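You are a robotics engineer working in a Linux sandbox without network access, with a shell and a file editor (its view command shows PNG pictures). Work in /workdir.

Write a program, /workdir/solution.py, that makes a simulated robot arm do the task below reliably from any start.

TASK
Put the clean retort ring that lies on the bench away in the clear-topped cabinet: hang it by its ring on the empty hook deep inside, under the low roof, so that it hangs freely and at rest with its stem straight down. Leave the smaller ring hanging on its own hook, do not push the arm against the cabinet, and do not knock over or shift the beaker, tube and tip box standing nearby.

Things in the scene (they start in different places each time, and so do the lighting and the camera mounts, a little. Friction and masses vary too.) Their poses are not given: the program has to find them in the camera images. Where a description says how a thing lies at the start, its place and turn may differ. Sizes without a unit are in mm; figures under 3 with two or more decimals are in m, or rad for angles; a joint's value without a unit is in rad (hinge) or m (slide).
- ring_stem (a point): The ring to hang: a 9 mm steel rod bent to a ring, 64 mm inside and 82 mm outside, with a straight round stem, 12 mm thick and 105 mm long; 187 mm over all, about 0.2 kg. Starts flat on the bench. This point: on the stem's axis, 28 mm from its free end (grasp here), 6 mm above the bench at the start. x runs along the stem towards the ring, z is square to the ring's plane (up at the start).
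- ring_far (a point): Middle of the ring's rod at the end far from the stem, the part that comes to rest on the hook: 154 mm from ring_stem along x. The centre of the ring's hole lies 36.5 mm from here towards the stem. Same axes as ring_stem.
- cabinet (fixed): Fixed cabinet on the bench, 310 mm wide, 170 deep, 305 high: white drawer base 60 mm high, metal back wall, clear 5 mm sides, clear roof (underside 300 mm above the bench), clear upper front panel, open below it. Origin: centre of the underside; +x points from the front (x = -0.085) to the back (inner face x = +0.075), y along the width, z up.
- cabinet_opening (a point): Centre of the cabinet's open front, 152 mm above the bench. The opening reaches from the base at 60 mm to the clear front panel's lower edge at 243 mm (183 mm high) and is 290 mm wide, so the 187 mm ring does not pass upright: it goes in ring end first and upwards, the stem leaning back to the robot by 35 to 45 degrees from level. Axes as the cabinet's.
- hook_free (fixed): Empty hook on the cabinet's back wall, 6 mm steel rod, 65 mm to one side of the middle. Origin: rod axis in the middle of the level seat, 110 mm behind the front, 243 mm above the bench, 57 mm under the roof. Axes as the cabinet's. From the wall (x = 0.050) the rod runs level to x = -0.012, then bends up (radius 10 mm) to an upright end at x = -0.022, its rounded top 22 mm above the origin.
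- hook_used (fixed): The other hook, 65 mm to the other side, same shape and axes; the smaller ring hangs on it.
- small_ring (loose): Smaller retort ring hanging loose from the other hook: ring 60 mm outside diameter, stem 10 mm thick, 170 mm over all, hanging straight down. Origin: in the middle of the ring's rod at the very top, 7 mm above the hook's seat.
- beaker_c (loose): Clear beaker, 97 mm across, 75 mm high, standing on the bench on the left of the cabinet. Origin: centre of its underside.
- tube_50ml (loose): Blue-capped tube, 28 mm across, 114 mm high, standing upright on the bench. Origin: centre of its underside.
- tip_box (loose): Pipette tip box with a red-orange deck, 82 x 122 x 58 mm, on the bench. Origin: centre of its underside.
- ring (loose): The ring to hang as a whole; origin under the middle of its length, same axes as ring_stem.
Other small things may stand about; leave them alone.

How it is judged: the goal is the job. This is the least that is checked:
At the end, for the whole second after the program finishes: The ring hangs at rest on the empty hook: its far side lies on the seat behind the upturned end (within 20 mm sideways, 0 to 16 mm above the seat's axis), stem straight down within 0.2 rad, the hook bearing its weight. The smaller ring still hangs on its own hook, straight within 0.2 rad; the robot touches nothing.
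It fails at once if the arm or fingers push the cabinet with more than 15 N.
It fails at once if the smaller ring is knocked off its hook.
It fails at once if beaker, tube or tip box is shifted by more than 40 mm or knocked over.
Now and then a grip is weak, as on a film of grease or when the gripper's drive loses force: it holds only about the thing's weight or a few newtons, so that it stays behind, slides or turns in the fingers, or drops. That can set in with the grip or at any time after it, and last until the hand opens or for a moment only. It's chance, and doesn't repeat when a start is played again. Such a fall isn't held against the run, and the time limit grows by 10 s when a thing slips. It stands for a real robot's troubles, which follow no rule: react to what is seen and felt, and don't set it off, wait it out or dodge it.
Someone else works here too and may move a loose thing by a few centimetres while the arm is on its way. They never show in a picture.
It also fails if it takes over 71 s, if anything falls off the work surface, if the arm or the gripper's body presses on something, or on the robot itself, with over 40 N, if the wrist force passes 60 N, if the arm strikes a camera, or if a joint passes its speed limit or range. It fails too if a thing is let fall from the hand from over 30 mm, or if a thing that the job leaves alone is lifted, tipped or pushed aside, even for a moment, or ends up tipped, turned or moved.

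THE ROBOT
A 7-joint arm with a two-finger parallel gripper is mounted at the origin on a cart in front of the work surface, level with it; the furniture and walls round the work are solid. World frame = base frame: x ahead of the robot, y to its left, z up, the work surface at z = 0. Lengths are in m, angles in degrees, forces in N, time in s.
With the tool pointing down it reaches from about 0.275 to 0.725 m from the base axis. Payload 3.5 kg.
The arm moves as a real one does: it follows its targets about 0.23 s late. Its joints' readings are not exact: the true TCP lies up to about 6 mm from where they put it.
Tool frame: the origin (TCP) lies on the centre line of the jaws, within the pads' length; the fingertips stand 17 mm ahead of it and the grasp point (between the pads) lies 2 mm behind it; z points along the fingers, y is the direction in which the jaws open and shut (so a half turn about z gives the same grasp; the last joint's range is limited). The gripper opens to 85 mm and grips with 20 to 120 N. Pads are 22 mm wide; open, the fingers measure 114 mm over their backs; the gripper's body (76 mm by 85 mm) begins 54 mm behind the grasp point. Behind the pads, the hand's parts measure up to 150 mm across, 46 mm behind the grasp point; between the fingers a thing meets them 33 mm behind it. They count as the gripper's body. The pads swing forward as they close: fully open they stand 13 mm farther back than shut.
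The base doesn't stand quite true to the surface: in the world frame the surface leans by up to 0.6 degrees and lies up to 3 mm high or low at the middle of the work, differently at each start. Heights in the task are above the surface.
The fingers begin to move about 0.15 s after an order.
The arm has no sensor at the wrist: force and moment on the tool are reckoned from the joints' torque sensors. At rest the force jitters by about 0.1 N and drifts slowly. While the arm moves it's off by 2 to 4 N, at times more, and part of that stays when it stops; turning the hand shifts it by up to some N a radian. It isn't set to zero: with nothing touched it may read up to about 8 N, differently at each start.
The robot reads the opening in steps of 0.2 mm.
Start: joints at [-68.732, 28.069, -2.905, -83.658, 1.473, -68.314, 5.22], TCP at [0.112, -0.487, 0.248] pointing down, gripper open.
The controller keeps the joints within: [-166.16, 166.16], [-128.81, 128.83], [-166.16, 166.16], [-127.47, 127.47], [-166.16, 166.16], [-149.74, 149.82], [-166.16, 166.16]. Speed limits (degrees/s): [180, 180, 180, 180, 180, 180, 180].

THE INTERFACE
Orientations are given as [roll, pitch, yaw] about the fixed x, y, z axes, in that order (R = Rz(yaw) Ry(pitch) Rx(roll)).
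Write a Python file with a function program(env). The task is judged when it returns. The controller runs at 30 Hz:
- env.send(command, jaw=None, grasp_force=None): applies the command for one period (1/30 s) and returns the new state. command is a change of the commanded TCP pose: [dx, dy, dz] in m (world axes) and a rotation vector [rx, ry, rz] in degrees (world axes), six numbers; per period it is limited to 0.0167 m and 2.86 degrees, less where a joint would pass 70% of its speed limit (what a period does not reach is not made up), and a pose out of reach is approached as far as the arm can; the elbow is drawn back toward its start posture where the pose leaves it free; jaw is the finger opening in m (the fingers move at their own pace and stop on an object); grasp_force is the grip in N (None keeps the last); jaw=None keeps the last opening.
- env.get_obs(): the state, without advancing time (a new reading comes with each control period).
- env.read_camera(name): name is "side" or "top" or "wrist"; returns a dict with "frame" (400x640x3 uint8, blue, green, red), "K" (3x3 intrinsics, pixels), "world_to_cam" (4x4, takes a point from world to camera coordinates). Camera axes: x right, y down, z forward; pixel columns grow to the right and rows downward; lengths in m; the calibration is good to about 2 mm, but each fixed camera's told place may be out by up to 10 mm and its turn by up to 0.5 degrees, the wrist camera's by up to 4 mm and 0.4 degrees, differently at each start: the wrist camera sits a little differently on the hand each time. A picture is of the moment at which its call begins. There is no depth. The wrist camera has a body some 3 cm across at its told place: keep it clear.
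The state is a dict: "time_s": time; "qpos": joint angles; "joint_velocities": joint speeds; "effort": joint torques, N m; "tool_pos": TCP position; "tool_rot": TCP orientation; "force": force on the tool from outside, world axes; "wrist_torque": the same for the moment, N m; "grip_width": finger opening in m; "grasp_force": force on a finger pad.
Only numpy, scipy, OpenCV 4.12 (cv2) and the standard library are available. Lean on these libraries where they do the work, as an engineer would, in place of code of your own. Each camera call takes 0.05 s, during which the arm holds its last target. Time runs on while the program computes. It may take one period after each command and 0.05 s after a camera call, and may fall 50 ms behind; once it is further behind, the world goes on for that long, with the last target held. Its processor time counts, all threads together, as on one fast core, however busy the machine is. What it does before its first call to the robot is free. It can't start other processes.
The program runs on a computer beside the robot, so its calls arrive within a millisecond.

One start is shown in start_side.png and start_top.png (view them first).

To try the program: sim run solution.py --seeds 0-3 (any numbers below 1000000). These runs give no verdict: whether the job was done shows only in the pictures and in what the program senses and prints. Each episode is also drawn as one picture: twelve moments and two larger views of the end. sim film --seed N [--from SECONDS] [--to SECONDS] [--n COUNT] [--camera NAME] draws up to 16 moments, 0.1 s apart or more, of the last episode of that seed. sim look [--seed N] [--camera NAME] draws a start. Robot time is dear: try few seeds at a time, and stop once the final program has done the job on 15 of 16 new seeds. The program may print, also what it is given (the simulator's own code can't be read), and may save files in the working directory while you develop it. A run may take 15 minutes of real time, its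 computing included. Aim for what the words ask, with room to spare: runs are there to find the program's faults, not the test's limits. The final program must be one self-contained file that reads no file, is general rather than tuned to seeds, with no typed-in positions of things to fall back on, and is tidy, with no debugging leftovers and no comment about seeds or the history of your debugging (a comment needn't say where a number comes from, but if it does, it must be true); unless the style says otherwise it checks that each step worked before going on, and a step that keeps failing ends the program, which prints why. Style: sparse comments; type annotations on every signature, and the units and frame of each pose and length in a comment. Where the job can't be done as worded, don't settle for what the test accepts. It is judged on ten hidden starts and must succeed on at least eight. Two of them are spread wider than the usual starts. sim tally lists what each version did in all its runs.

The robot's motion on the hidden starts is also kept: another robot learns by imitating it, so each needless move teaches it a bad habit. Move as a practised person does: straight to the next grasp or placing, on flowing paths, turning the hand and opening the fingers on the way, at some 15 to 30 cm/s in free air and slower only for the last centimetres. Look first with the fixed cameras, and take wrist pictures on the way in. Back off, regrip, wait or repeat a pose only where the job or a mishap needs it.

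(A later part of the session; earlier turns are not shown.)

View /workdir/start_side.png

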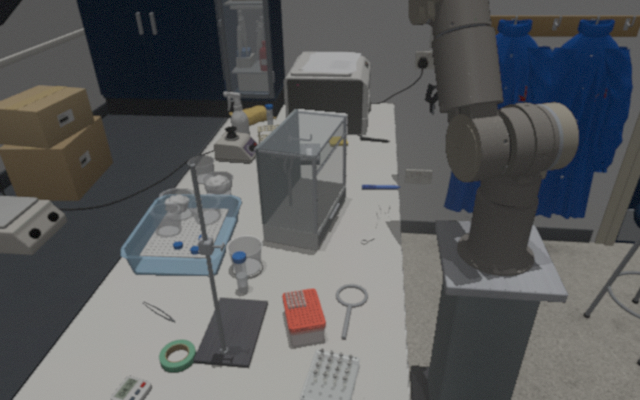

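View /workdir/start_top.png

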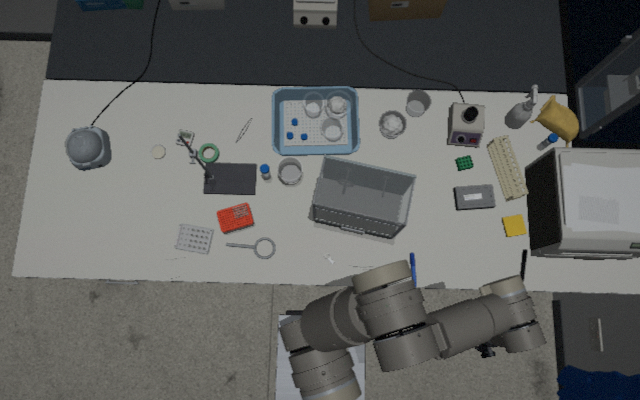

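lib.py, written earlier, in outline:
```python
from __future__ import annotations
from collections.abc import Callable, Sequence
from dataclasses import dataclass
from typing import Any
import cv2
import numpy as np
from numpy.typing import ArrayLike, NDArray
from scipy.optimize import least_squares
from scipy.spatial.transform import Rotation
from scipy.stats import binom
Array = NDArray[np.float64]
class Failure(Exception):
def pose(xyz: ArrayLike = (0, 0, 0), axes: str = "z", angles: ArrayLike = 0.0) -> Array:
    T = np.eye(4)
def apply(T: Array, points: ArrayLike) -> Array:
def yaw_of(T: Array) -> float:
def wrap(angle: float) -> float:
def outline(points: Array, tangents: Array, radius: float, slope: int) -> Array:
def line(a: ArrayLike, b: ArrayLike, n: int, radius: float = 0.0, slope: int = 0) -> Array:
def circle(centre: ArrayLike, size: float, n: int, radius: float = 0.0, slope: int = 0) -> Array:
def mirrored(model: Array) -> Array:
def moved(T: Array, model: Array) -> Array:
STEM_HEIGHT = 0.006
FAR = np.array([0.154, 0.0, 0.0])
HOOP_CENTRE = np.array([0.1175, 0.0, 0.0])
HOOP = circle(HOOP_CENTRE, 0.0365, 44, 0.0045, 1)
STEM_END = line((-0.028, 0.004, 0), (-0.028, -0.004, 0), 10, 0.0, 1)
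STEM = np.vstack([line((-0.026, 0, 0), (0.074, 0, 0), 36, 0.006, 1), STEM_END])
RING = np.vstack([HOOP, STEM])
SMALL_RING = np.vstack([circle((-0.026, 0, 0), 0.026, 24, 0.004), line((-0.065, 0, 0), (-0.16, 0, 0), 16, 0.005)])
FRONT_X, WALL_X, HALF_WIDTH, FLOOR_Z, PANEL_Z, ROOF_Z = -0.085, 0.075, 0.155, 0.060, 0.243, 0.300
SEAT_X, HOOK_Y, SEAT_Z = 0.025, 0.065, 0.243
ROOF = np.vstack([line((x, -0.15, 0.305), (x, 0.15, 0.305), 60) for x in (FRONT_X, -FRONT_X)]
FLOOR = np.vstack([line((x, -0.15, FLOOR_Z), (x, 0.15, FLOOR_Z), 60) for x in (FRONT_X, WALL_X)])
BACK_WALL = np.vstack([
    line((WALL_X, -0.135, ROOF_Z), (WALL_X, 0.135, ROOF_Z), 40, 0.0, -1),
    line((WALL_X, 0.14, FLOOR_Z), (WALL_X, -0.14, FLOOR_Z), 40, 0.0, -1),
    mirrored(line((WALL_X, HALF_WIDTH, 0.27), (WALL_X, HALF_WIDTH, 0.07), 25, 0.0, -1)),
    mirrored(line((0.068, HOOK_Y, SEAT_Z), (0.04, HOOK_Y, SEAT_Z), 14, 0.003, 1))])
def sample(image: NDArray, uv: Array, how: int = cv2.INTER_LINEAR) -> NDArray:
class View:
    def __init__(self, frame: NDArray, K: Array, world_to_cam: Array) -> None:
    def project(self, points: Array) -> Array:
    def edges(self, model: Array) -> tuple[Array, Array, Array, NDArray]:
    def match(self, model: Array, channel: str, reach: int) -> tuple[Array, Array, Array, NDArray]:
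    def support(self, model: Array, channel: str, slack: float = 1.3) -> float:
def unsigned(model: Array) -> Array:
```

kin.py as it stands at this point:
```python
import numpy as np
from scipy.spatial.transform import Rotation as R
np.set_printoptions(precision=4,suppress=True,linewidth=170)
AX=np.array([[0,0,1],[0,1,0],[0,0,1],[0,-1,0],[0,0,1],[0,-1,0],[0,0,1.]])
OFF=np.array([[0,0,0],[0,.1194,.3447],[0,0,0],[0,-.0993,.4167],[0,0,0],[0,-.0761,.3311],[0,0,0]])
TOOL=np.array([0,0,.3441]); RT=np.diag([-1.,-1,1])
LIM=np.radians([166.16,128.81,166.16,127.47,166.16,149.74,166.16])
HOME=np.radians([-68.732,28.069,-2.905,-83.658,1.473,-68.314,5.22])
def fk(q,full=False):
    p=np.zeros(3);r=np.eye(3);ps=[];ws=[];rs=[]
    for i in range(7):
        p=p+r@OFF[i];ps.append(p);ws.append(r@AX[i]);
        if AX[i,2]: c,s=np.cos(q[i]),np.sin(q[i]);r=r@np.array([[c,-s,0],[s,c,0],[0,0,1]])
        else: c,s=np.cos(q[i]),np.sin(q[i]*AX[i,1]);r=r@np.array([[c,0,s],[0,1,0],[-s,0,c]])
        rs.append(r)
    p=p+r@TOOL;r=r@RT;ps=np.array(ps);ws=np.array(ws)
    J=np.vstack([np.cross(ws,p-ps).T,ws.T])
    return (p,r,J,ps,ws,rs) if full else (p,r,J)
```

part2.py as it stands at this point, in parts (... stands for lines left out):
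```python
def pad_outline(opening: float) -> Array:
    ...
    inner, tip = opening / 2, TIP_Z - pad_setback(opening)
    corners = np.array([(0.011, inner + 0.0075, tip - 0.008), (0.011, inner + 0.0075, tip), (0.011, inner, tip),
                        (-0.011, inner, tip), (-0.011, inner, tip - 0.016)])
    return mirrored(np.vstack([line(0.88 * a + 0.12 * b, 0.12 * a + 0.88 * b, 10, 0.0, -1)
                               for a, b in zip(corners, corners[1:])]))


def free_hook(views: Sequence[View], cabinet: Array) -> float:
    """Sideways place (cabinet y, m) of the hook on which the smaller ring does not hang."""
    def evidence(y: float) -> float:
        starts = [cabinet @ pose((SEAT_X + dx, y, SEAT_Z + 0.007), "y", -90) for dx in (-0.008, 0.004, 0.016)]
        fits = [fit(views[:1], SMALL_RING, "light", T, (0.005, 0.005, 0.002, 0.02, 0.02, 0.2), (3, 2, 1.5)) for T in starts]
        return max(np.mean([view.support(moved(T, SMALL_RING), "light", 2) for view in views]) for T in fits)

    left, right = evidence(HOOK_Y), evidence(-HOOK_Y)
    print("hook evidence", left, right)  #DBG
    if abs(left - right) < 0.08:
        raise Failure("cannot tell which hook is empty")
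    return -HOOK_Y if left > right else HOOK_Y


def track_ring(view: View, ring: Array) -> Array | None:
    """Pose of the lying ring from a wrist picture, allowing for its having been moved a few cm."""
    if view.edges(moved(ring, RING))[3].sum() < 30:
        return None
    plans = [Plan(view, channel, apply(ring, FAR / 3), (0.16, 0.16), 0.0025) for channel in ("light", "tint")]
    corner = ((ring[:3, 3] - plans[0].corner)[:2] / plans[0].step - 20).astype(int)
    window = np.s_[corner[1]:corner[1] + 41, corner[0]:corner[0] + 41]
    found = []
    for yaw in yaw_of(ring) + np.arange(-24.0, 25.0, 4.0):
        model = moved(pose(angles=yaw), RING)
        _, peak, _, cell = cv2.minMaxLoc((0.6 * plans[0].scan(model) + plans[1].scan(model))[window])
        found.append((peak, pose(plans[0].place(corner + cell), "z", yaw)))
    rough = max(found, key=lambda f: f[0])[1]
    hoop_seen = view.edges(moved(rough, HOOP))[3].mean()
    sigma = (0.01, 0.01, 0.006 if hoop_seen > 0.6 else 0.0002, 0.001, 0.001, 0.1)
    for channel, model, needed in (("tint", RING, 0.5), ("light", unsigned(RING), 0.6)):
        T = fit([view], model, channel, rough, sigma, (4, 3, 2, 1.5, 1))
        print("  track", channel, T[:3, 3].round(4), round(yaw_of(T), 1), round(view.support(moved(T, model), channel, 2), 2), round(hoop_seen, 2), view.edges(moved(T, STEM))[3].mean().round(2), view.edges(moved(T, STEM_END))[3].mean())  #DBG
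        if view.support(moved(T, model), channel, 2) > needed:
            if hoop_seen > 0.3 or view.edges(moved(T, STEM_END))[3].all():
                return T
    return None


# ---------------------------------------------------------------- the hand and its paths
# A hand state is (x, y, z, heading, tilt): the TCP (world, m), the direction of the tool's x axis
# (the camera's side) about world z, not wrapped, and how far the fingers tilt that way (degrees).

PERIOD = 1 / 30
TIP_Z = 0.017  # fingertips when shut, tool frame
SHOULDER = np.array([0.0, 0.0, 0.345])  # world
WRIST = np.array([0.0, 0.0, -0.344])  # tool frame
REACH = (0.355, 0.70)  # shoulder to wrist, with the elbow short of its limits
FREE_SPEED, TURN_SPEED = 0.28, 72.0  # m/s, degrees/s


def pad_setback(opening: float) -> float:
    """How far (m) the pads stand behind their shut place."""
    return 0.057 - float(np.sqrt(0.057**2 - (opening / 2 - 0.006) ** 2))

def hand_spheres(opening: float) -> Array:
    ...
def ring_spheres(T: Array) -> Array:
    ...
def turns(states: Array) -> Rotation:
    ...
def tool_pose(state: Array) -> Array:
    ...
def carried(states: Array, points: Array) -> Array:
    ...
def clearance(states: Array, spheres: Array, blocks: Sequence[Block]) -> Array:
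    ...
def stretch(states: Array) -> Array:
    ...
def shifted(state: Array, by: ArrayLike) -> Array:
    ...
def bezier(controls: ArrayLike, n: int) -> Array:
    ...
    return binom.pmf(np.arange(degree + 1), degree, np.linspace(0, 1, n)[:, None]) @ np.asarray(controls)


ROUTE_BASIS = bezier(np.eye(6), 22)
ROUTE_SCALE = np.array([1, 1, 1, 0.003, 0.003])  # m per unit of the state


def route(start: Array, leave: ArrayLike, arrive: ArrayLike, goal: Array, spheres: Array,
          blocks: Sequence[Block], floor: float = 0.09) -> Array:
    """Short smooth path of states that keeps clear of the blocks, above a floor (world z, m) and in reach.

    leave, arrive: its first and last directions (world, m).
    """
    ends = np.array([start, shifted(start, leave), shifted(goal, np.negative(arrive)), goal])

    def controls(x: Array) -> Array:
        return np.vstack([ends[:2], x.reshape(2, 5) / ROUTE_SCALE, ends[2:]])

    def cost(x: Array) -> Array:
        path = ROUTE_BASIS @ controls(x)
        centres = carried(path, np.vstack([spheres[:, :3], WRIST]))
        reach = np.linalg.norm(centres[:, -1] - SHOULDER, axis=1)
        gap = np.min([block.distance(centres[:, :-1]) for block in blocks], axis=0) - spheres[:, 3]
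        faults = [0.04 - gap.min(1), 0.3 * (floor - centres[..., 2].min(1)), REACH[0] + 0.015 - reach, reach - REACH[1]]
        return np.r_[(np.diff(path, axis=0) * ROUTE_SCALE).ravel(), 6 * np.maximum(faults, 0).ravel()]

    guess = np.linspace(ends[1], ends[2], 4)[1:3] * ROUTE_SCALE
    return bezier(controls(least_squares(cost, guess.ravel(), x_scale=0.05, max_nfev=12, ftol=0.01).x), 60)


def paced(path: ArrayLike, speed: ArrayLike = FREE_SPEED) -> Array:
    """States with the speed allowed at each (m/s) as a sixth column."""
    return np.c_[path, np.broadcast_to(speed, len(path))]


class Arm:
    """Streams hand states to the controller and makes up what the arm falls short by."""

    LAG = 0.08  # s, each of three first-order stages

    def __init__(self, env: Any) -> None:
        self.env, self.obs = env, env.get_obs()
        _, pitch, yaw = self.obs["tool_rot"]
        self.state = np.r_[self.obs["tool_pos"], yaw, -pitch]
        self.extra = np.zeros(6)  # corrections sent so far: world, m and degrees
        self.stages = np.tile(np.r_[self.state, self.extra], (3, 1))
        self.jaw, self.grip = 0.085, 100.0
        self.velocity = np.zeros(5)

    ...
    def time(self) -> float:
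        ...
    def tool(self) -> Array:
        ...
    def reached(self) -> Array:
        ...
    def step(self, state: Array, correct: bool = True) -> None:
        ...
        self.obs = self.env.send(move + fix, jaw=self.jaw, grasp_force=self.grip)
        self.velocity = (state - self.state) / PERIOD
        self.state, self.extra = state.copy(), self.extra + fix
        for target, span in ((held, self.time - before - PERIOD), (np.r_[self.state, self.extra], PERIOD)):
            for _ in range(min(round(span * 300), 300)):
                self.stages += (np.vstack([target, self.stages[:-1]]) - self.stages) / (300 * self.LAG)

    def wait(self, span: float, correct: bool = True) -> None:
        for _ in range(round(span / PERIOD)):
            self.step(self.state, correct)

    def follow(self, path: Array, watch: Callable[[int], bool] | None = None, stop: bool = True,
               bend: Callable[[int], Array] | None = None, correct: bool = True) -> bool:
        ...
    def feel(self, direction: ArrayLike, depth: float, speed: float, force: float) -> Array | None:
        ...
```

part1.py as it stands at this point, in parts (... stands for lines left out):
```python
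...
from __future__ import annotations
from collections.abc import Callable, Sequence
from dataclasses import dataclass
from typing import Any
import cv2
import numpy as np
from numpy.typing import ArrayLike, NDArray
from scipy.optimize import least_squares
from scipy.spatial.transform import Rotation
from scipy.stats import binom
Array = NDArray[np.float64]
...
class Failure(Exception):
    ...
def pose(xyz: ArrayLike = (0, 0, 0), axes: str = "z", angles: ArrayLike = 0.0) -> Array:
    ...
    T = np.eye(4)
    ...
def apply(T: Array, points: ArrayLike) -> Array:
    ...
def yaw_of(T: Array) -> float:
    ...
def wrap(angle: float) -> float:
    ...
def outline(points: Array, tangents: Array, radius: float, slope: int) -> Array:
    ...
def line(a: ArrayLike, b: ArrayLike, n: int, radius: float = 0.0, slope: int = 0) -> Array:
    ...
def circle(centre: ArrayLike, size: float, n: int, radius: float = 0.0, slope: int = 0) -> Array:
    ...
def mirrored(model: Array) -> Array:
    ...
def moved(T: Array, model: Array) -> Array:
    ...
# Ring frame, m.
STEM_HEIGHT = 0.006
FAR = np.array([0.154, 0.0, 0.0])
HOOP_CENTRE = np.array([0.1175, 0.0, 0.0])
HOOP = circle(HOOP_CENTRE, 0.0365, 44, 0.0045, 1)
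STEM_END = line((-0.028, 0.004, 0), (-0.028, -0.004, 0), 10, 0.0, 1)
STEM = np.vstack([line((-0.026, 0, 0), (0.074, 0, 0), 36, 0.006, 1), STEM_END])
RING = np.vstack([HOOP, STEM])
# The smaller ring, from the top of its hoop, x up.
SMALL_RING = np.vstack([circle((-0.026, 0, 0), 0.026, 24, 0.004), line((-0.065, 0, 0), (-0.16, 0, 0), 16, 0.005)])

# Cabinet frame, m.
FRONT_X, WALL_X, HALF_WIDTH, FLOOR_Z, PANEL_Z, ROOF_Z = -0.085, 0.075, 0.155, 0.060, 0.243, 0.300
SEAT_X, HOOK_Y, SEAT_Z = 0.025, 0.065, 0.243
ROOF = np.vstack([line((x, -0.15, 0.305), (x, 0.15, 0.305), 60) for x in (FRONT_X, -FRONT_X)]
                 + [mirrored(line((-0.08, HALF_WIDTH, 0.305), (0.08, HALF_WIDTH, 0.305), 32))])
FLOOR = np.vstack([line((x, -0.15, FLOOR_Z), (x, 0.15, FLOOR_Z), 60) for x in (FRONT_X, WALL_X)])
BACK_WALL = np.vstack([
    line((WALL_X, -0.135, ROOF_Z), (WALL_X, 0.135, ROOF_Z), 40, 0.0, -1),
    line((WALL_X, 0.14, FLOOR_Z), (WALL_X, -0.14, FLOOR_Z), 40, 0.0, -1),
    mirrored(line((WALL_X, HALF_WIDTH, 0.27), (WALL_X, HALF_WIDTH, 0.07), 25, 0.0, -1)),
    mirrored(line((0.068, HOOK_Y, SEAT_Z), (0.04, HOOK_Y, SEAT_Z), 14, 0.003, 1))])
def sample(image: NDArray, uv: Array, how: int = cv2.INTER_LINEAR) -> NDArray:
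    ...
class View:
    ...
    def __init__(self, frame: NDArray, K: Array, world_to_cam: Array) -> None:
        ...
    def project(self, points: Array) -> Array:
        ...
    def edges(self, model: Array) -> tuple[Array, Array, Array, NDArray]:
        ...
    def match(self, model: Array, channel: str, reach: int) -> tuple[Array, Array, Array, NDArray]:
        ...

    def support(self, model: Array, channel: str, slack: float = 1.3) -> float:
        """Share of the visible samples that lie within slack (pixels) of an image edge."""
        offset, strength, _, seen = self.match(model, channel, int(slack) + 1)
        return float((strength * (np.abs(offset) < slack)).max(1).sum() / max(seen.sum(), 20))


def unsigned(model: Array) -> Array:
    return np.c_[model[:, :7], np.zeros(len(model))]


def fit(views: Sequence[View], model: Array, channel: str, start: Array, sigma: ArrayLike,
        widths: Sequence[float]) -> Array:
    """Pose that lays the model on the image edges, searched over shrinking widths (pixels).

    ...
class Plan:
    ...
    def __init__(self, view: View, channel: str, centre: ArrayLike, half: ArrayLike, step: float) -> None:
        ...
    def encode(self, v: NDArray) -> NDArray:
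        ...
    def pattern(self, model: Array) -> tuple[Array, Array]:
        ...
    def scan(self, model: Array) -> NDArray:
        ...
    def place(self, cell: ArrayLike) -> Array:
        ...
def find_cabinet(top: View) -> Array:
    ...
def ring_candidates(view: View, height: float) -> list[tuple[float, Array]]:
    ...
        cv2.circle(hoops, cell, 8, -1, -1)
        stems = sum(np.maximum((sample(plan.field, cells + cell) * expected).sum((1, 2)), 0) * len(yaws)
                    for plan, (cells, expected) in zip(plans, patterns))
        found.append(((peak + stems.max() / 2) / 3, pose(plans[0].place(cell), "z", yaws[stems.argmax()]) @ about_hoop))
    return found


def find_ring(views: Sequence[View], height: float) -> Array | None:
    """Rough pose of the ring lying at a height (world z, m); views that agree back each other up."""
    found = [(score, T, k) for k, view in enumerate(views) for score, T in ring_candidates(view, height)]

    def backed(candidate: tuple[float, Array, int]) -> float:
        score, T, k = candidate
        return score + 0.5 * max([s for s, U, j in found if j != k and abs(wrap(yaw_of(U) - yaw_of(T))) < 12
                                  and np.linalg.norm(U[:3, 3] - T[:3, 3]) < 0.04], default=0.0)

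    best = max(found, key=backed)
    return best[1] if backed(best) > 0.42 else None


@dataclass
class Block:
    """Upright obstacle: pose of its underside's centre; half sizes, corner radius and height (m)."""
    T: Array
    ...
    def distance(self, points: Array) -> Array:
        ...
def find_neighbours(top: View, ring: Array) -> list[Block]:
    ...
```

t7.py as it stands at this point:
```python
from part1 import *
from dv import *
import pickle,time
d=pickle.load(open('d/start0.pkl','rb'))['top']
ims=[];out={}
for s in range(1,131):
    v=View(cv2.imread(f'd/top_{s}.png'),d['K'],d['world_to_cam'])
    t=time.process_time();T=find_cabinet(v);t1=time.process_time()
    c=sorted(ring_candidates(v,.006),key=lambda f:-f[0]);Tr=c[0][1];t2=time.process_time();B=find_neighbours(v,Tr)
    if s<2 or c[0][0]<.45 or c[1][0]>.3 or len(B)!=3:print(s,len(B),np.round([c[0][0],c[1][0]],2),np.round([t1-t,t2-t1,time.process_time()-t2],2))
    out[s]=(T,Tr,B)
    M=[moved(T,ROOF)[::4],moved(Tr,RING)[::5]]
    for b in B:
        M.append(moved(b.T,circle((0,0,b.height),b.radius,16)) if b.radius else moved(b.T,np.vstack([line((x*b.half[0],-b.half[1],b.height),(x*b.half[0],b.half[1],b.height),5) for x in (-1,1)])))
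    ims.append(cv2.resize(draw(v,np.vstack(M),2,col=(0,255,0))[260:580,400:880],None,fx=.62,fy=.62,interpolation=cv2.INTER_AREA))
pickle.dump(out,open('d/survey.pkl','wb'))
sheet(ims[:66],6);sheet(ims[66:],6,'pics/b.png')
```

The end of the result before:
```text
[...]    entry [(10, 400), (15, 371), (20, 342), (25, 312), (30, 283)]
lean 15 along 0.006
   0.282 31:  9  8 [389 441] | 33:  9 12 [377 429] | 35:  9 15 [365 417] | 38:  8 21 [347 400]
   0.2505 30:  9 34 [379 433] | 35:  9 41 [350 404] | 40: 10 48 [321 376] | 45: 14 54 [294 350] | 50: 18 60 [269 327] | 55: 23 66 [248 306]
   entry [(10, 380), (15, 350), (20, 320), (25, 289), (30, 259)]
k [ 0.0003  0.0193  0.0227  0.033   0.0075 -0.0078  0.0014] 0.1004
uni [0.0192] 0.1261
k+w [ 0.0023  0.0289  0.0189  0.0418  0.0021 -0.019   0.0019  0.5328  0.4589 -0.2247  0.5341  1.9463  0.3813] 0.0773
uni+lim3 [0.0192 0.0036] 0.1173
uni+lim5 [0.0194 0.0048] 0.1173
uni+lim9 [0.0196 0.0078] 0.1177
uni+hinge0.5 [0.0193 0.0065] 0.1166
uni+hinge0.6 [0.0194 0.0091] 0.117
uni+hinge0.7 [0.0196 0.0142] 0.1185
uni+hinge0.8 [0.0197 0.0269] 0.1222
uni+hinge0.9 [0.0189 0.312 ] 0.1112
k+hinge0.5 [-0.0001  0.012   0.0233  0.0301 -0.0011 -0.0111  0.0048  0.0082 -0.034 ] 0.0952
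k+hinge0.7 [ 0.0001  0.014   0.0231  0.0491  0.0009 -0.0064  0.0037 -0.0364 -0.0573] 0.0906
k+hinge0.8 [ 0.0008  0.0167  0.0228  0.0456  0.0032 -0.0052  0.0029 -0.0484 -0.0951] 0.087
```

```bash
cd /workdir; python3 - <<'E'
s=open('part2.py').read()
a=s.index("def track_ring");b=s.index("# ---------------------------------------------------------------- the hand")
s=s[:a]+'''def fit_steel(view: View, model: Array, start: Array, sigma: ArrayLike, widths: Sequence[float]) -> Array | None:
    """Fit a part of the ring by its tint or, where the picture is too washed out, by its brightness."""
    for channel, edges, needed in (("tint", model, 0.55), ("light", unsigned(model), 0.6)):
        T = fit([view], edges, channel, start, sigma, widths)
        if view.support(moved(T, edges), channel, 2) > needed:
            return T
    return None


def track_ring(view: View, ring: Array) -> Array | None:
    """Pose of the lying ring from a wrist picture, allowing for its having been moved a few cm."""
    if view.edges(moved(ring, RING))[3].sum() < 30:
        return None
    plans = [Plan(view, channel, apply(ring, FAR / 3), (0.16, 0.16), 0.0025) for channel in ("light", "tint")]
    corner = ((ring[:3, 3] - plans[0].corner)[:2] / plans[0].step - 20).astype(int)
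    window = np.s_[corner[1]:corner[1] + 41, corner[0]:corner[0] + 41]
    found = []
    for yaw in yaw_of(ring) + np.arange(-24.0, 25.0, 4.0):
        model = moved(pose(angles=yaw), RING)
        _, peak, _, cell = cv2.minMaxLoc((0.5 * plans[0].scan(model) + plans[1].scan(model))[window])
        found.append((peak, pose(plans[0].place(corner + cell), "z", yaw)))
    for start in (max(found, key=lambda f: f[0])[1], ring):
        hoop_seen = view.edges(moved(start, HOOP))[3].mean()
        T = fit_steel(view, RING, start, (0.01, 0.01, 0.004 if hoop_seen > 0.6 else 1e-4, 1e-3, 1e-3, 0.1), (5, 3, 2, 1.5, 1))
        # The sides of the stem alone do not fix its place lengthwise.
        if T is not None and (hoop_seen > 0.4 or view.shows(moved(T, STEM_END), 2)):
            return T
    return None


'''+s[b:]
a=s.index("def route(");b=s.index("def paced")
s=s[:a]+'''def route(start: Array, leave: ArrayLike, arrive: ArrayLike, goal: Array, spheres: Array,
          blocks: Sequence[Block], floor: float = 0.09) -> Array:
    """Short smooth path of states that keeps clear of the blocks, above a floor (world z, m) and in reach.

    leave, arrive: its first and last directions (world, m).
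    """
    ends = np.array([start, shifted(start, leave), shifted(goal, np.negative(arrive)), goal])

    def faults(path: Array) -> Array:
        centres = carried(path, np.vstack([spheres[:, :3], WRIST]))
        reach = np.linalg.norm(centres[:, -1] - SHOULDER, axis=1)
        gap = np.min([block.distance(centres[:, :-1]) for block in blocks], axis=0) - spheres[:, 3]
        return np.c_[0.04 - gap.min(1), 0.3 * (floor - centres[..., 2].min(1)), REACH[0] + 0.015 - reach, reach - REACH[1]]

    # What is wrong with the two ends cannot be helped, and is let off near them.
    away = np.linspace(0, 0.2 * np.linalg.norm((goal - start) * ROUTE_SCALE), len(ROUTE_BASIS))[:, None]
    excused = np.maximum(np.maximum(faults(ends[:1]) - away, faults(ends[3:]) - away[::-1]), 0)

    def controls(x: Array) -> Array:
        return np.vstack([ends[:2], x.reshape(2, 5) / ROUTE_SCALE, ends[2:]])

    def cost(x: Array) -> Array:
        path = ROUTE_BASIS @ controls(x)
        return np.r_[(np.diff(path, axis=0) * ROUTE_SCALE).ravel(), 5 * np.maximum(faults(path) - excused, 0).ravel()]

    guess = np.linspace(ends[1], ends[2], 4)[1:3] * ROUTE_SCALE
    return bezier(controls(least_squares(cost, guess.ravel(), x_scale=0.05, max_nfev=14, ftol=0.01).x), 60)


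'''+s[b:]
s=s.replace('''    def wait(self''','''    def coast(self) -> None:
        """One more period at the present velocity, between long computations."""
        self.step(self.state + self.velocity * PERIOD)

    def wait(self''')
s=s.replace("self.jaw, self.grip = 0.085, 100.0","self.jaw, self.grip = 0.085, GRIP").replace("FREE_SPEED, TURN","GRIP = 90.0  # N\nFREE_SPEED, TURN")
open('part2.py','w').write(s)
s=open('part1.py').read()
s=s.replace('''

def unsigned(''','''
    def shows(self, model: Array, slack: float) -> bool:
        """Whether a piece of the ring is to be seen where the model is, give or take slack (pixels)."""
        return max(self.support(model, "tint", slack), self.support(unsigned(model), "light", slack)) > 0.4


def unsigned(''').replace("max(seen.sum(), 20)","max(seen.sum(), 8)")
open('part1.py','w').write(s)
E
cat > part3.py <<'E'


# ---------------------------------------------------------------- grasps

UP = np.array([0.0, 0.0, 1.0])
LOOK_JAW = 0.05  # m
ROBOT_BASE = Block(pose(), (0.0, 0.0), 0.1, 0.3)


@dataclass
class Grasp:
    """Fingertip grasp of the lying ring. The hand leans towards the hoop with the camera on the other side,
    so that it stays nearly upright, within the elbow's reach and off the front panel as the hoop is raised.
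    """
    spot: tuple[float, float]  # ring frame, m
    lean: float  # degrees
    opening: float  # m
    aside: float = 0.0  # m along the ring's y; the jaws draw the ring over by this much as they shut
    hangs: bool = True  # False: good only for sliding the ring into the clear

    def state(self, ring: Array, near: float | None = None) -> Array:
        """Hand state for a ring pose, with the heading in the last joint's range and, if given, near another."""
        place = apply(ring, (self.spot[0], self.spot[1] + self.aside, 0))
        middle = np.degrees(np.arctan2(place[1], place[0])) - 15
        if near is not None:
            middle = np.clip(near, middle - 10, middle + 10)
        state = np.r_[place, middle + wrap(yaw_of(ring) + 180 - middle), self.lean]
        lean = np.radians(self.lean)
        depth = TIP_Z - (STEM_HEIGHT - 0.001 - 0.011 * np.sin(lean)) / np.cos(lean)
        return shifted(state, -depth * tool_pose(state)[:3, 2])

    def held(self) -> Array:
        """Pose of the ring in the tool frame once the jaws are shut."""
        return np.linalg.inv(tool_pose(self.state(pose()))) @ pose((0, self.aside, 0))

    def room(self, ring: Array, blocks: Sequence[Block]) -> float:
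        """Least gap (m) between the blocks and the hand on its way down."""
        descent = np.array([shifted(self.state(ring), UP * z) for z in (0, 0.02, 0.05, 0.1)])
        return float(clearance(descent, hand_spheres(self.opening), blocks).min())


def ring_room(ring: Array, blocks: Sequence[Block]) -> float:
    """Least gap (m) between the ring and the blocks."""
    spheres = ring_spheres(ring)
    return float(min((block.distance(spheres[:, :3]) - spheres[:, 3]).min() for block in blocks))


def stem_grasp(lean: float, opening: float = 0.034, aside: float = 0.0) -> Grasp:
    """Grasp with the pads over ring_stem; the more the hand leans, the nearer the free end, to clear the panel."""
    return Grasp((0.011 - 0.001 * lean, 0.0), lean, opening, aside)


def choose_grasp(ring: Array, blocks: Sequence[Block], lean: float) -> Grasp:
    """The plainest grasp that leaves the hand room; lean: the least the cabinet's nearness calls for."""
    if ring_room(ring, blocks) > -0.004:
        options = [stem_grasp(tilt, *jaws) for jaws in ((0.034, 0), (0.034, 0.006), (0.034, -0.006), (0.046, 0.012), (0.046, -0.012))
                   for tilt in (lean, 19.0)]
        rooms = []
        for grasp in options:
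            rooms.append(grasp.room(ring, blocks))
            if rooms[-1] > 0.013:
                return grasp
        if max(rooms) > 0.008:
            return options[int(np.argmax(rooms))]
    spots = [(0.0, 0.0), (0.03, 0.0), (0.06, 0.0), (HOOP_CENTRE[0], 0.0365), (HOOP_CENTRE[0], -0.0365)]
    helpers = [Grasp(spot, tilt, 0.028, hangs=False) for spot in spots for tilt in (10.0, -10.0)]
    rooms = [min(grasp.room(ring, blocks), 0.02) for grasp in helpers]
    if max(rooms) < 0.002:
        raise Failure("there is no room to take hold of the ring")
    return helpers[int(np.argmax(rooms))]


# ---------------------------------------------------------------- the job

Shot = tuple[dict[str, Any], Array, float]  # wrist picture, tool pose (world), jaw opening (m)

# Way of ring_far (cabinet x, z in m): under the front panel, up and over the hook's end, down behind it.
WAY_IN = bezier([(-0.125, 0.19), (-0.075, 0.2), (-0.04, 0.235), (-0.02, 0.289), (0.017, 0.294), (0.017, 0.2725)], 40)
SEATED_Z = SEAT_Z + 0.0075  # ring_far resting on the seat


class Job:
    def __init__(self, env: Any) -> None:
        self.env, self.arm = env, Arm(env)
        self.mount = np.eye(4)  # corrects the wrist camera's told place, tool frame
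        self.cabinet, self.ring, self.held = np.eye(4), np.eye(4), np.eye(4)  # world, world, tool frame
        self.neighbours: list[Block] = []
        self.hook_y = 0.0  # cabinet frame, m
        self.bench_z = 0.0  # world, m
        self.lean = 15.0  # degrees
        self.grip_width, self.next_look = 0.0, 0.0  # m, s

    @property
    def blocks(self) -> list[Block]:
        return [ROBOT_BASE, Block(self.cabinet, (-FRONT_X, HALF_WIDTH), 0.0, 0.305), *self.neighbours]

    # ------------------------------------------------------------ looking

    def fixed_view(self, name: str) -> View:
        picture = self.env.read_camera(name)
        return View(picture["frame"], picture["K"], picture["world_to_cam"])

    def shoot(self) -> Shot:
        obs = self.env.get_obs()
        return self.env.read_camera("wrist"), pose(obs["tool_pos"], "xyz", obs["tool_rot"]), obs["grip_width"]

    def hand_view(self, shot: Shot) -> View:
        """Wrist picture that takes points in the tool frame."""
        picture, tool, _ = shot
        return View(picture["frame"], picture["K"], picture["world_to_cam"] @ tool @ self.mount)

    def wrist_view(self, shot: Shot) -> View:
        """Wrist picture that takes points in the world frame, with the fingers masked out."""
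        view, h = self.hand_view(shot), shot[2] / 2
        finger = [(0.012, h - 0.001, 0.018), (0.012, h + 0.009, 0.018), (-0.012, h - 0.001, 0.018), (-0.012, h - 0.001, -0.025),
                  (0.012, h + 0.016, 0.002), (0.016, h + 0.036, -0.037), (0.016, 0.075, -0.08), (0.012, h + 0.01, -0.06)]
        link = [(0.021, h + 0.002, -0.03), (0.021, h + 0.02, -0.03), (0.021, 0.007, -0.085), (0.021, 0.06, -0.085)]
        for part in (finger, link):
            for side in (1, -1):
                hull = cv2.convexHull(view.project(np.multiply(part, (1, side, 1))).astype(np.int32))
                cv2.fillConvexPoly(view.mask, hull, 0)
        view.T = view.T @ np.linalg.inv(shot[1])
        return view

    def survey(self) -> None:
        """Rough places of everything from the fixed cameras."""
        top, side = self.fixed_view("top"), self.fixed_view("side")
        self.cabinet = fit([top], BACK_WALL, "light", find_cabinet(top), (0.01, 0.01, 1e-4, 1e-4, 1e-4, 0.05), (2, 1.5, 1, 1))
        ring = find_ring([top, side], STEM_HEIGHT, self.blocks)
        if ring is None:
            raise Failure("the ring is not to be seen on the bench")
        self.ring, self.neighbours = ring, find_neighbours(top, ring)

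    def measure_cabinet(self, shots: Sequence[Shot]) -> bool:
        """Calibrate the wrist camera on the finger pads, then place the cabinet and tell its hooks apart."""
        picture, tool, opening = shots[-1]
        pads = View(np.mean([shot[0]["frame"] for shot in shots], axis=0), picture["K"], picture["world_to_cam"] @ tool)
        mount = fit([pads], pad_outline(opening), "light", pose(), np.repeat([0.004, 1e-4], 3), (10, 8, 6, 4, 3, 2, 1.5, 1, 1))
        if pads.support(moved(mount, pad_outline(opening)), "light") > 0.5:
            self.mount = mount
        views = [self.wrist_view(shot) for shot in shots]
        self.arm.coast()
        sigma = (0.02, 0.02, 0.01, 0.01, 0.01, 0.05)
        for dx in (0.0, 0.015, -0.015):
            cabinet = fit(views[1:2], BACK_WALL, "light", self.cabinet @ pose((dx, 0, 0)), sigma, (16, 12, 10, 8, 6, 4, 3))
            cabinet = fit(views, BACK_WALL, "light", cabinet, sigma, (2, 1.5, 1))
            self.arm.coast()
            print("mount", self.mount[:3, 3], round(pads.support(moved(mount, pad_outline(opening)), "light"), 2), "cab", cabinet[:3, 3], round(yaw_of(cabinet), 1), np.round([v.support(moved(cabinet, BACK_WALL), "light", 2) for v in views], 2))  #DBG
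            if np.mean([view.support(moved(cabinet, BACK_WALL), "light", 2) for view in views]) > 0.65:
                break
        else:
            return False
        hook_y = free_hook(views[1:], cabinet)
        self.arm.coast()
        if hook_y is None:
            return False
        # The top camera is out by about as much for the other things as for the cabinet.
        error = pose((cabinet - self.cabinet)[:3, 3] * (1, 1, 0))
        for block in self.neighbours:
            block.T = error @ block.T
        self.cabinet, self.hook_y, self.ring = cabinet, hook_y, error @ self.ring
        self.lean = float(np.interp(np.linalg.norm(apply(cabinet, (0, hook_y, 0))[:2]), (0.55, 0.61), (19, 14)))
        return True

    def pass_cabinet(self) -> None:
        """Swing past above the cabinet's front on the way to the ring, taking three pictures of it."""
        arm = self.arm
        arm.jaw = LOOK_JAW
        for speed in (0.22, 0.08):
            first, last = (np.r_[apply(self.cabinet, (-0.15, y, 0.42)), yaw_of(self.cabinet), 38] for y in (-0.05, 0.1))
            way = route(arm.state, (0, 0, 0), self.cabinet[:3, 1] * 0.06, first, hand_spheres(LOOK_JAW), self.blocks)
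            shots: list[Shot] = []

            def watch(row: int) -> bool:
                if row >= len(way) and (arm.state - first)[:3] @ self.cabinet[:3, 1] > 0.035 * len(shots):
                    shots.append(self.shoot())
                return len(shots) == 3

            arm.follow(np.vstack([paced(way), paced(np.linspace(first, last, 10)[1:], speed)]), watch, stop=False)
            if self.measure_cabinet(shots):
                return
            arm.wait(0.2)
        raise Failure("the wrist camera cannot make out the cabinet and its hooks")

    def search(self) -> None:
        """Find a ring that has been let go: from just above, else with the hand out of the cameras' way."""
        arm = self.arm
        arm.jaw = LOOK_JAW
        aside = np.r_[apply(self.cabinet, (-0.2, -0.1, 0.4)), yaw_of(self.cabinet) - 90, 0]
        for goal in (shifted(arm.state, UP * max(0.16 - arm.state[2], 0.01)), aside):
            arm.follow(paced(route(arm.state, 0.02 * UP, (0, 0, 0), goal, hand_spheres(LOOK_JAW), self.blocks)))
            arm.wait(0.2)
            views = [self.fixed_view("top"), self.fixed_view("side"), self.wrist_view(self.shoot())]
            ring = find_ring(views, self.bench_z + STEM_HEIGHT, self.blocks)
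            print("search", arm.time, None if ring is None else (ring[:3, 3], yaw_of(ring)))  #DBG
            if ring is not None:
                self.ring = ring
                return
        raise Failure("the ring is lost: it does not lie anywhere on the open bench")

    # ------------------------------------------------------------ picking up

    def approach(self) -> Grasp | None:
        """Bring the open jaws round the ring, following it in the wrist camera. None if it is not seen there."""
        arm = self.arm
        grasp = choose_grasp(self.ring, self.blocks, self.lean)
        goal, seen_at = grasp.state(self.ring), -np.inf

        def watch(_: int) -> bool:
            nonlocal grasp, goal, seen_at
            distance, height = np.linalg.norm((arm.reached - goal)[:3]), (arm.reached - goal)[2]
            if height < 0.16:
                arm.jaw = grasp.opening
            if distance > 0.3 or height < 0.02 or arm.time < self.next_look:
                return False
            self.next_look = arm.time + 0.35
            ring = track_ring(self.wrist_view(self.shoot()), self.ring)
            print("  track %.2f h %.3f" % (arm.time, height), None if ring is None else (((ring - self.ring)[:3, 3] * 1e3).round(1), round(wrap(yaw_of(ring) - yaw_of(self.ring)), 1)))  #DBG
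            if ring is not None:
                self.ring, seen_at = ring, arm.time
                if not grasp.hangs or grasp.room(ring, self.blocks) < 0.013:
                    grasp = choose_grasp(ring, self.blocks, self.lean)
                goal = grasp.state(ring, goal[3])
            return np.linalg.norm((goal - planned) * ROUTE_SCALE) > max(0.008, 0.1 * height)

        for _ in range(5):
            planned = goal
            hover = shifted(goal, UP * np.clip((arm.state - goal)[2] - 0.04, 0.035, 0.09))
            way = route(arm.state, arm.velocity[:3] * 0.15, -UP * np.clip(0.3 * (arm.state - hover)[2], 0.008, 0.04), hover,
                        hand_spheres(LOOK_JAW), self.blocks)
            down = np.linspace(hover, shifted(goal, UP * 0.009), 20)[1:]
            path = np.vstack([paced(way), paced(down, np.minimum(0.02 + 2.2 * (down - goal)[:, 2], 0.2))])
            if arm.follow(path, watch, stop=False, bend=lambda _: goal - planned):
                return grasp if arm.time - seen_at < 1.5 else None
        return None

    def grip(self, grasp: Grasp) -> bool:
        """Feel for the bench and shut the jaws just above it."""
        arm = self.arm
        touch = arm.feel(0.018, 0.014, 3.0)
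        print("touch %.2f" % arm.time, None if touch is None else (touch - grasp.state(self.ring))[:3], grasp, arm.obs["qpos"].round())  #DBG
        if touch is None:
            return False
        self.bench_z = self.ring[2, 3] - STEM_HEIGHT + (touch - grasp.state(self.ring))[2] + 0.001
        self.ring[2, 3] = self.bench_z + STEM_HEIGHT
        arm.jaw, arm.grip = 0.0, GRIP
        arm.step(shifted(touch, UP * (0.0012 + pad_setback(grasp.opening))), correct=False)
        arm.wait(0.3 + 7 * (grasp.opening - 0.012), correct=False)
        self.grip_width = arm.obs["grip_width"]
        print("grip", self.grip_width, arm.obs["grasp_force"], arm.obs["force"])  #DBG
        if not 0.003 < self.grip_width < 0.015:
            return False
        if grasp.hangs:
            held = fit_steel(self.hand_view(self.shoot()), STUB, grasp.held(), (0.004, 0.002, 1e-4, 1e-4, 1e-4, 1e-4), (8, 5, 3, 2, 1))
            print("held", None if held is None else (held - grasp.held())[:3, 3])  #DBG
            if held is None or np.linalg.norm((held - grasp.held())[:3, 3]) > 0.007:
                return False
            self.held = held
        return True

    def let_go(self) -> None:
        """Open the jaws at the bench and rise clear of the ring."""
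        arm = self.arm
        arm.jaw = 0.028
        arm.wait(0.25, correct=False)
        arm.follow(paced(np.linspace(arm.state, shifted(arm.state, UP * 0.07), 8), 0.15), stop=False)

    def slide_clear(self, grasp: Grasp) -> None:
        """Slide the gripped ring the shortest way to where its stem can be grasped."""
        arm, final = self.arm, stem_grasp(self.lean)
        spheres = np.vstack([hand_spheres(grasp.opening), ring_spheres(grasp.held())])
        least = min(clearance(arm.state[None], spheres, self.blocks).min() - 0.002, 0.008)
        for distance in (0.025, 0.04, 0.06, 0.09):
            moves = [distance * pose(angles=a)[:3, 0] for a in range(0, 360, 20)]
            rooms = [min(final.room(pose(m) @ self.ring, self.blocks), ring_room(pose(m) @ self.ring, self.blocks) + 0.008)
                     * (clearance(np.linspace(arm.state, shifted(arm.state, m), 6), spheres, self.blocks).min() > least)
                     for m in moves]
            if max(rooms) > 0.022:
                move = moves[int(np.argmax(rooms))]
                start = shifted(arm.state, UP * 0.002)
                arm.follow(paced(np.linspace(start, shifted(start, move), 10), 0.08))
                self.ring = pose(move) @ self.ring
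                return
        raise Failure("the ring is hemmed in and cannot be slid clear")

    # ------------------------------------------------------------ hanging

    def hang_state(self, x: float, z: float, least: float, most: float, reach: float = REACH[0]) -> Array:
        """Hand state with ring_far at (x, z) over the free hook (cabinet frame, m) and the stem as steep,
        between two pitches (degrees from level), as leaves the wrist a distance (m) from the shoulder.
        """
        pitches = np.linspace(most, least, 20)
        lean = np.degrees(np.arcsin(-self.held[2, 0]))
        states = np.c_[np.zeros((20, 3)), np.full(20, yaw_of(self.cabinet) - 180), lean - pitches]
        states[:, :3] = apply(self.cabinet, (x, self.hook_y, z)) - carried(states, apply(self.held, FAR)[None])[:, 0]
        reaches = np.maximum.accumulate(stretch(states))
        return np.array([np.interp(reach, reaches, column) for column in states.T])

    def slipped(self, due: bool = False) -> bool:
        """Whether the ring has left its place in the jaws: looked at now and then, and at once if the grip changes."""
        arm = self.arm
        width = arm.obs["grip_width"]
        if width < 0.003:
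            return True
        if not due and abs(width - self.grip_width) < 0.001 and arm.time < self.next_look:
            return False
        if abs(width - self.grip_width) > 0.0005: print("width", arm.time, width, arm.obs["grasp_force"])  #DBG
        self.grip_width, self.next_look = width, arm.time + 0.8
        for _ in range(2):
            view = self.hand_view(self.shoot())
            if view.shows(moved(self.held, STEM_END), 1.6) and view.shows(moved(self.held, STUB), 2):
                return False
            print("stub not seen", arm.time)  #DBG
            arm.coast()
        return True

    def carry_in(self) -> bool:
        """Lift the ring, turn it to the cabinet and take its hoop in over the hook's end."""
        arm = self.arm
        way_in = np.array([self.hang_state(x, z, np.interp(x, (-0.12, -0.02), (12, 35)), 40) for x, z in WAY_IN])
        spheres = np.vstack([hand_spheres(0.012), ring_spheres(self.held)])
        lift = np.linspace(arm.state, shifted(arm.state, UP * 0.045), 8)
        onward = (way_in[2] - way_in[0])[:3]
        way = route(lift[-1], 0.04 * UP, 0.03 * onward / np.linalg.norm(onward), way_in[0], spheres, self.blocks)
        slowing = np.minimum(FREE_SPEED, 0.13 + 1.5 * np.linalg.norm((way - way[-1])[:, :3], axis=1))
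        path = np.vstack([paced(lift, np.linspace(0.08, 0.2, 8)), paced(way, slowing)[1:],
                          paced(way_in, np.linspace(0.13, 0.04, len(way_in)))[1:]])
        self.next_look = arm.time + 0.75
        forces: list[Array] = []

        def watch(row: int) -> bool:
            forces.append(arm.obs["force"])
            if len(forces) > 12 and np.linalg.norm(forces[-1] - np.median(forces[-12:], axis=0)) > 9:
                print(f"bumped into something at {arm.time:.1f} s")
                return True
            return self.slipped()

        return arm.follow(path, watch, stop=False)

    def seat(self) -> bool:
        """Lower the hoop onto the hook, steepening the stem so that it has less far to swing."""
        arm = self.arm
        above = self.hang_state(WAY_IN[-1, 0], SEATED_Z + 0.006, 33, 52, REACH[0] + 0.015)
        arm.follow(paced(np.linspace(arm.state, above, 10), np.linspace(0.06, 0.025, 10)), stop=False)
        touch = arm.feel(0.02, 0.016, 2.5)
        print("seat %.2f" % arm.time, None if touch is None else (touch - above)[2] + 0.006, above[4], arm.obs["qpos"].round())  #DBG
        if touch is not None:
            arm.step(touch, correct=False)
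        # A hoop that turns in a weak grip rests on the hook without being felt.
        return touch is not None or self.slipped(due=True)

    def release(self) -> bool:
        """Let the ring swing down, draw back and watch its stem until it is still. False if it does not hang."""
        arm = self.arm
        arm.jaw = LOOK_JAW
        arm.wait(0.35, correct=False)
        back = shifted(arm.state, -0.035 * self.cabinet[:3, 0] + 0.01 * UP) + (0, 0, 0, 0, 5)
        arm.follow(paced(np.linspace(arm.state, back, 8), 0.1))
        arm.wait(1.0)
        tips: list[Array] = []
        deadline = arm.time + 12
        while arm.time < deadline:
            arm.wait(0.1)
            view = self.wrist_view(self.shoot())
            stem = hanging_stem(view, self.cabinet, self.hook_y)
            if stem is not None:
                tips.append(view.project(apply(stem, STEM_END[:1, :3]))[0])
                print("  hang %.2f" % arm.time, apply(np.linalg.inv(self.cabinet), apply(stem, FAR)), tips[-1])  #DBG
            elif not tips and arm.time > deadline - 9:
                return False
            if len(tips) >= 6 and np.ptp(tips[-6:], axis=0).max() < 0.5:
                return True
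        if len(tips) < 6:
            return False
        raise Failure("the ring hangs on the hook but does not come to rest")

    # ------------------------------------------------------------ mishaps

    def far_end(self) -> Array:
        """Where ring_far would be had it not slipped (cabinet frame, m)."""
        return apply(np.linalg.inv(self.cabinet) @ self.arm.tool @ self.held, FAR)

    def back_out(self) -> None:
        """Draw the hand straight back from the cabinet, if it is at the opening."""
        arm = self.arm
        x, y, _ = self.far_end()
        if x > FRONT_X - 0.03 and abs(y - self.hook_y) < 0.05:
            way = [self.hang_state(wx, wz, np.interp(wx, (-0.12, -0.02), (12, 35)), 40) for wx, wz in WAY_IN[::-1] if wx < x + 0.003]
            arm.follow(paced([arm.state, *way, self.hang_state(-0.14, WAY_IN[0, 1], 0, 12)], 0.1))

    def lay_down(self) -> None:
        """Lay a ring that has turned in the jaws on the nearest clear bench, trailing its hoop so that it falls flat."""
        arm, grasp = self.arm, stem_grasp(self.lean)
        facing = pose(angles=arm.state[3] + 180)
        run = 0.5 * min(arm.state[2] - self.bench_z, 0.17) * facing[:3, 0]
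        steps = np.arange(-0.18, 0.181, 0.03)
        for offset in sorted(((x, y, 0.0) for x in steps for y in steps), key=np.linalg.norm):
            ring = pose((*(arm.state[:3] - run + offset)[:2], self.bench_z + STEM_HEIGHT)) @ facing
            on_bench = min(ring[0, 3], apply(ring, FAR)[0]) > self.cabinet[0, 3] - 0.25
            if on_bench and min(ring_room(ring, self.blocks), ring_room(pose(run) @ ring, self.blocks), grasp.room(ring, self.blocks)) > 0.015:
                break
        else:
            raise Failure("there is no clear place to lay the ring down")
        goal = shifted(grasp.state(ring, arm.state[3]), UP * 0.006)
        goal[3] = arm.state[3]
        above = np.r_[(goal[:3] + run)[:2], arm.state[2:4], goal[4]]
        drooping = [ring_spheres(self.held @ pose(axes="y", angles=droop)) for droop in (0, 45, 90)]
        way = route(arm.state, (0, 0, 0), (0, 0, 0), above, np.vstack([hand_spheres(0.012), *drooping]), self.blocks, -1.0)
        arm.follow(paced(way, 0.15), stop=False)
        arm.grip = 20.0
        rest = arm.obs["force"][2]
        arm.follow(paced(np.linspace(above, goal, 10), np.linspace(0.12, 0.04, 10)), lambda _: arm.obs["force"][2] > rest + 12)
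        self.ring = ring

    def attempt(self) -> bool:
        """One try at the whole job. After a mishap it leaves the hand empty and the ring found again."""
        arm = self.arm
        grasp = self.approach()
        if grasp is not None and not grasp.hangs and self.grip(grasp):
            self.slide_clear(grasp)
            self.let_go()
            grasp = self.approach()
        if grasp is None:
            print("the ring is not where it was seen")
            self.search()
            return False
        if not grasp.hangs or not self.grip(grasp):
            print("no good hold of the ring")
            self.let_go()
            return False
        past_hook_end = self.carry_in() or (self.far_end()[0] > 0.008 and abs(self.far_end()[1] - self.hook_y) < 0.02)
        if past_hook_end and self.seat():
            if self.release():
                return True
            print("the ring did not stay on the hook")
        else:
            print(f"the ring slipped or missed the hook at {arm.time:.1f} s")
        arm.wait(0.1)
        self.back_out()
        if 0.003 < arm.obs["grip_width"] < 0.02:
            self.lay_down()
            self.let_go()
        else:
            self.search()
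        return False

    def run(self) -> None:
        self.survey()
        self.pass_cabinet()
        for _ in range(5):
            if self.attempt():
                return
        raise Failure("five tries have failed")


def program(env: Any) -> None:
    try:
        Job(env).run()
        print("the ring hangs at rest on its hook")
    except Failure as reason:
        print(f"giving up: {reason}")
E
python3 - <<'E'
s=open('part2.py').read()
s=s.replace('''def free_hook(views: Sequence[View], cabinet: Array) -> float:''','''def free_hook(views: Sequence[View], cabinet: Array) -> float | None:''')
s=s.replace('''    if abs(left - right) < 0.08:
        raise Failure("cannot tell which hook is empty")
''','''    if abs(left - right) < 0.08:
        return None
''')
s=s.replace('''# ---------------------------------------------------------------- the hand and''','''def hanging_stem(view: View, cabinet: Array, hook_y: float) -> Array | None:
    """Pose of the ring, from its stem, if it hangs straight down under the hook at hook_y (cabinet frame, m)."""
    starts = [cabinet @ pose((x, hook_y + dy, SEATED_Z - FAR[0]), "y", -90) for x in (0.015, 0.035) for dy in (0, -0.007, 0.007)]
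    for start in starts:
        T = fit([view], unsigned(STEM), "light", start, (0.01, 0.01, 0.001, 0.02, 0.02, 1e-4), (6, 4, 3, 2, 1.5, 1))
        if view.support(moved(T, unsigned(STEM)), "light", 1.5) > 0.45:
            return T
    return None


# ---------------------------------------------------------------- the hand and''')
a=s.index("    def feel(")
s=s[:a]+'''    def feel(self, depth: float, speed: float, force: float) -> Array | None:
        """Creep down by up to a depth (m) until something pushes back by a force (N); the state at the touch."""
        start, forces = self.state.copy(), []
        for travel in np.arange(0, depth + 0.25 * speed, speed * PERIOD):
            self.step(shifted(start, (0, 0, -travel)), correct=False)
            forces.append(self.obs["force"][2])
            if len(forces) > 2 and forces[-1] - np.median(forces[-16:-2]) > force:
                return self.reached
        return None
'''
open('part2.py','w').write(s)
s=open('part1.py').read()
s=s.replace("RING = np.vstack([HOOP, STEM])","RING = np.vstack([HOOP, STEM])\nSTUB = np.vstack([line((-0.027, 0, 0), (-0.021, 0, 0), 5, 0.006, 1), STEM_END])  # sticks out of the shut jaws")
s=s.replace("SEAT_X, HOOK_Y, SEAT_Z = 0.025, 0.065, 0.243","SEAT_X, HOOK_Y, SEAT_Z = 0.025, 0.065, 0.243\nSEATED_Z = SEAT_Z + 0.0075  # ring_far resting on the seat")
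s=s.replace("def find_ring(views: Sequence[View], height: float)","def find_ring(views: Sequence[View], height: float, blocks: Sequence[Block])")
s=s.replace("for score, T in ring_candidates(view, height)]","for score, T in ring_candidates(view, height)\n             if all(block.distance(T[:3, 3]) > 0 for block in blocks)]")
s=s.replace("    best = max(found, key=backed)\n    return best[1] if backed(best) > 0.42 else None","    best = max(found, key=backed)\n    print('ring scores', np.round(sorted([backed(f) for f in found])[::-1][:5], 2), best[2])  #DBG\n    return best[1] if backed(best) > 0.42 else None")
open('part1.py','w').write(s)
s=open('part3.py').read()
s=s.replace("SEATED_Z = SEAT_Z + 0.0075  # ring_far resting on the seat\n","")
open('part3.py','w').write(s)
E
cat > mk.sh <<'E'
cat part1.py part2.py part3.py > lib.py; cat lib.py rec.py > dev.py; grep -v '#DBG' lib.py > solution.py
E
sh mk.sh
cat > fake.py <<'E'
# kinematic stand-in: my own model of the controller, true poses instead of vision
import lib,pickle,sys,time,io,contextlib
from lib import *
import kin
K=np.array([0.001,.019,.0227,.033,.005,-.005,0.002])
class Env:
    def __init__(s):
        s.q=kin.HOME.copy();s.st=np.tile(s.q,(3,1));s.t=0;s.w=.085;s.log=[];s.lost=0;s.floor=None;s.tag=''
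    def get_obs(s):
        p,r,_=kin.fk(s.st[-1]);return dict(time_s=s.t,tool_pos=p,tool_rot=Rotation.from_matrix(r).as_euler('xyz',degrees=True),qpos=np.degrees(s.st[-1]),grip_width=s.w,grasp_force=0,force=np.zeros(3))
    def adv(s,dt):
        for _ in range(round(dt*300)):s.st+=(np.vstack([s.q,s.st[:-1]])-s.st)/24
        s.t+=dt
    def send(s,c,jaw=None,grasp_force=None):
        c=np.array(c);c[:3]*=min(1,.0167/(np.linalg.norm(c[:3])+1e-12));c[3:]*=min(1,2.86/(np.linalg.norm(c[3:])+1e-12))
        q=s.q.copy();p,r,_=kin.fk(q);p=p+c[:3];r=Rotation.from_rotvec(c[3:],degrees=True).as_matrix()@r;L=kin.LIM
        for it in range(3):
            a,b,J=kin.fk(q);e=np.r_[p-a,Rotation.from_matrix(r@b.T).as_rotvec()];free=np.ones(7)
            for k in range(3):
                Jf=J*free;Jp=Jf.T@np.linalg.inv(Jf@Jf.T+1e-5*np.eye(6))
                fix=(1-free)*(np.clip(q+d,-L,L)-q) if k else np.zeros(7)
                d=fix+Jp@(e-J@fix)
                if it==0:d=d+(np.diag(free)-Jp@Jf)@(K*(kin.HOME-q))
                bad=np.abs(q+d)>L+1e-9
                if not bad.any():break
                free[bad]=0
            q=np.clip(q+d,-L,L)
        m=np.abs(q-s.q).max()/np.radians(4.2)
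        s.q=s.q+(q-s.q)/max(m,1);s.lost+=np.linalg.norm(kin.fk(s.q)[0]-p);s.adv(1/30)
        s.w+=np.clip(max(jaw,.0075)-s.w,-.005,.005);s.log.append((s.t,s.st[-1].copy(),s.w,s.tag));return s.get_obs()
class J(Job):
    def shoot(s):s.env.adv(.05);return None
    def wrist_view(s,x):return None
    def survey(s):s.cabinet,s.ring,s.neighbours=s.scene
    def measure_cabinet(s,shots):
        [s.arm.coast() for _ in range(3)]
        s.lean=float(np.interp(np.linalg.norm(apply(s.cabinet,(0,s.hook_y,0))[:2]),(0.55,0.61),(19,14)));return True
    def grip(s,g):
        s.arm.follow(paced(np.linspace(s.arm.state,g.state(s.ring,s.arm.state[3]),5),.015));s.arm.jaw=0;s.arm.wait(.5);s.held=g.held();s.g.append(g);s.env.tag='held' if g.hangs else '';return True
    def slipped(s,due=False):return False
    def carry_in(s):r=Job.carry_in(s);s.env.tag='seat';return r
    def seat(s):
        s.arm.feel=lambda *a:(s.arm.follow(paced(np.linspace(s.arm.state,shifted(s.arm.state,(0,0,-.008)),5),.016)),s.arm.state)[1];return Job.seat(s)
    def release(s):
        arm=s.arm;s.env.tag='';back=shifted(arm.state,-0.035*s.cabinet[:3,0]+0.01*UP)+(0,0,0,0,5);arm.follow(paced(np.linspace(arm.state,back,8),0.1));arm.wait(3);return True
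lib.track_ring=lambda v,r:r
PB=np.array([(x,y,z) for x in (-.038,.038) for y in (-.04,.04) for z in np.linspace(-.056,-.15,30)]+[(.02,0,z) for z in np.linspace(-.056,-.02,5)])
def run(k):
    cab,ring,B=pickle.load(open('d/survey.pkl','rb'))[k]
    if k in (15,24,82,114,103):return
    e=Env();j=J(e);j.scene=cab,ring,B;j.hook_y=.065*(-1)**k;j.g=[]
    try:
        with contextlib.redirect_stdout(io.StringIO()):j.run()
    except Failure as f:return f'{k} FAIL {f}'
    Q=np.degrees([l[1] for l in e.log]);hg=rg=pg=sg=tg=fg=rf=9;iv=np.linalg.inv(cab);pitch=0;ent=None
    for t,q,w,tag in e.log:
        p,r,_=kin.fk(q);T=np.eye(4);T[:3,:3]=r;T[:3,3]=p;H=hand_spheres(w);x=iv@T
        far=apply(x@j.held,FAR);inside=(tag and far[0]>-.125 and abs(far[1]-j.hook_y)<.03) or t>e.t-4
        if not inside:
            hg=min(hg,min((b.distance(apply(T,H[:,:3]))-H[:,3]).min() for b in j.blocks))
            if tag and p[2]>.06:rg=min(rg,ring_room(T@j.held,j.blocks))
        else:
            P=apply(x,PB);pg=min(pg,np.hypot(np.maximum(-.085-P[:,0],0),np.maximum(.243-P[:,2],0)).min())
            if tag:
                P=apply(x@j.held,np.linspace((-.028,0,0),FAR,60));sg=min(sg,np.hypot(np.maximum(np.abs(-.081-P[:,0])-.004,0),np.maximum(.243-P[:,2],0)).min()-.006)
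                if tag=='held':tg=min(tg,np.hypot(far[0]-.003,far[2]-.262)-.0075);rf=min(rf,.2955-far[2])
                pitch=np.degrees(np.arcsin((x@j.held)[2,0]))
                if ent is None and far[0]>-.085:ent=pitch
    g=j.g[-1]
    return f'{k:3d} r {np.hypot(*cab[:2,3]):.3f} rel {yaw_of(cab)-np.degrees(np.arctan2(cab[1,3],cab[0,3])):3.0f} T {e.t:4.1f} lost {e.lost*1e3:3.0f} q2 {Q[:,1].min():4.0f} {Q[:,1].max():3.0f} q3 {Q[:,2].min():4.0f} {Q[:,2].max():3.0f} q4 {Q[:,3].min():4.0f} q5 {Q[:,4].min():4.0f} {Q[:,4].max():3.0f} q7 {Q[:,6].min():4.0f} {Q[:,6].max():3.0f} | hand {hg*1e3:3.0f} ring {rg*1e3:3.0f} panel {pg*1e3:2.0f} stem {sg*1e3:2.0f} tip {tg*1e3:2.0f} roof {rf*1e3:2.0f} pitch {ent:2.0f} {pitch:2.0f} lean {g.lean:.0f} {g.aside} {"SLIDE"*(len(j.g)>1)}'
if __name__=='__main__':
    from multiprocessing import Pool
    for r in Pool(4).map(run,range(int(sys.argv[1]),int(sys.argv[2]))):
        if r:print(r)
E
sed -i 's/^from part1/from lib/' t7.py; python3 t7.py >/dev/null; time OMP_NUM_THREADS=1 OPENBLAS_NUM_THREADS=1 python3 fake.py 1 131
```

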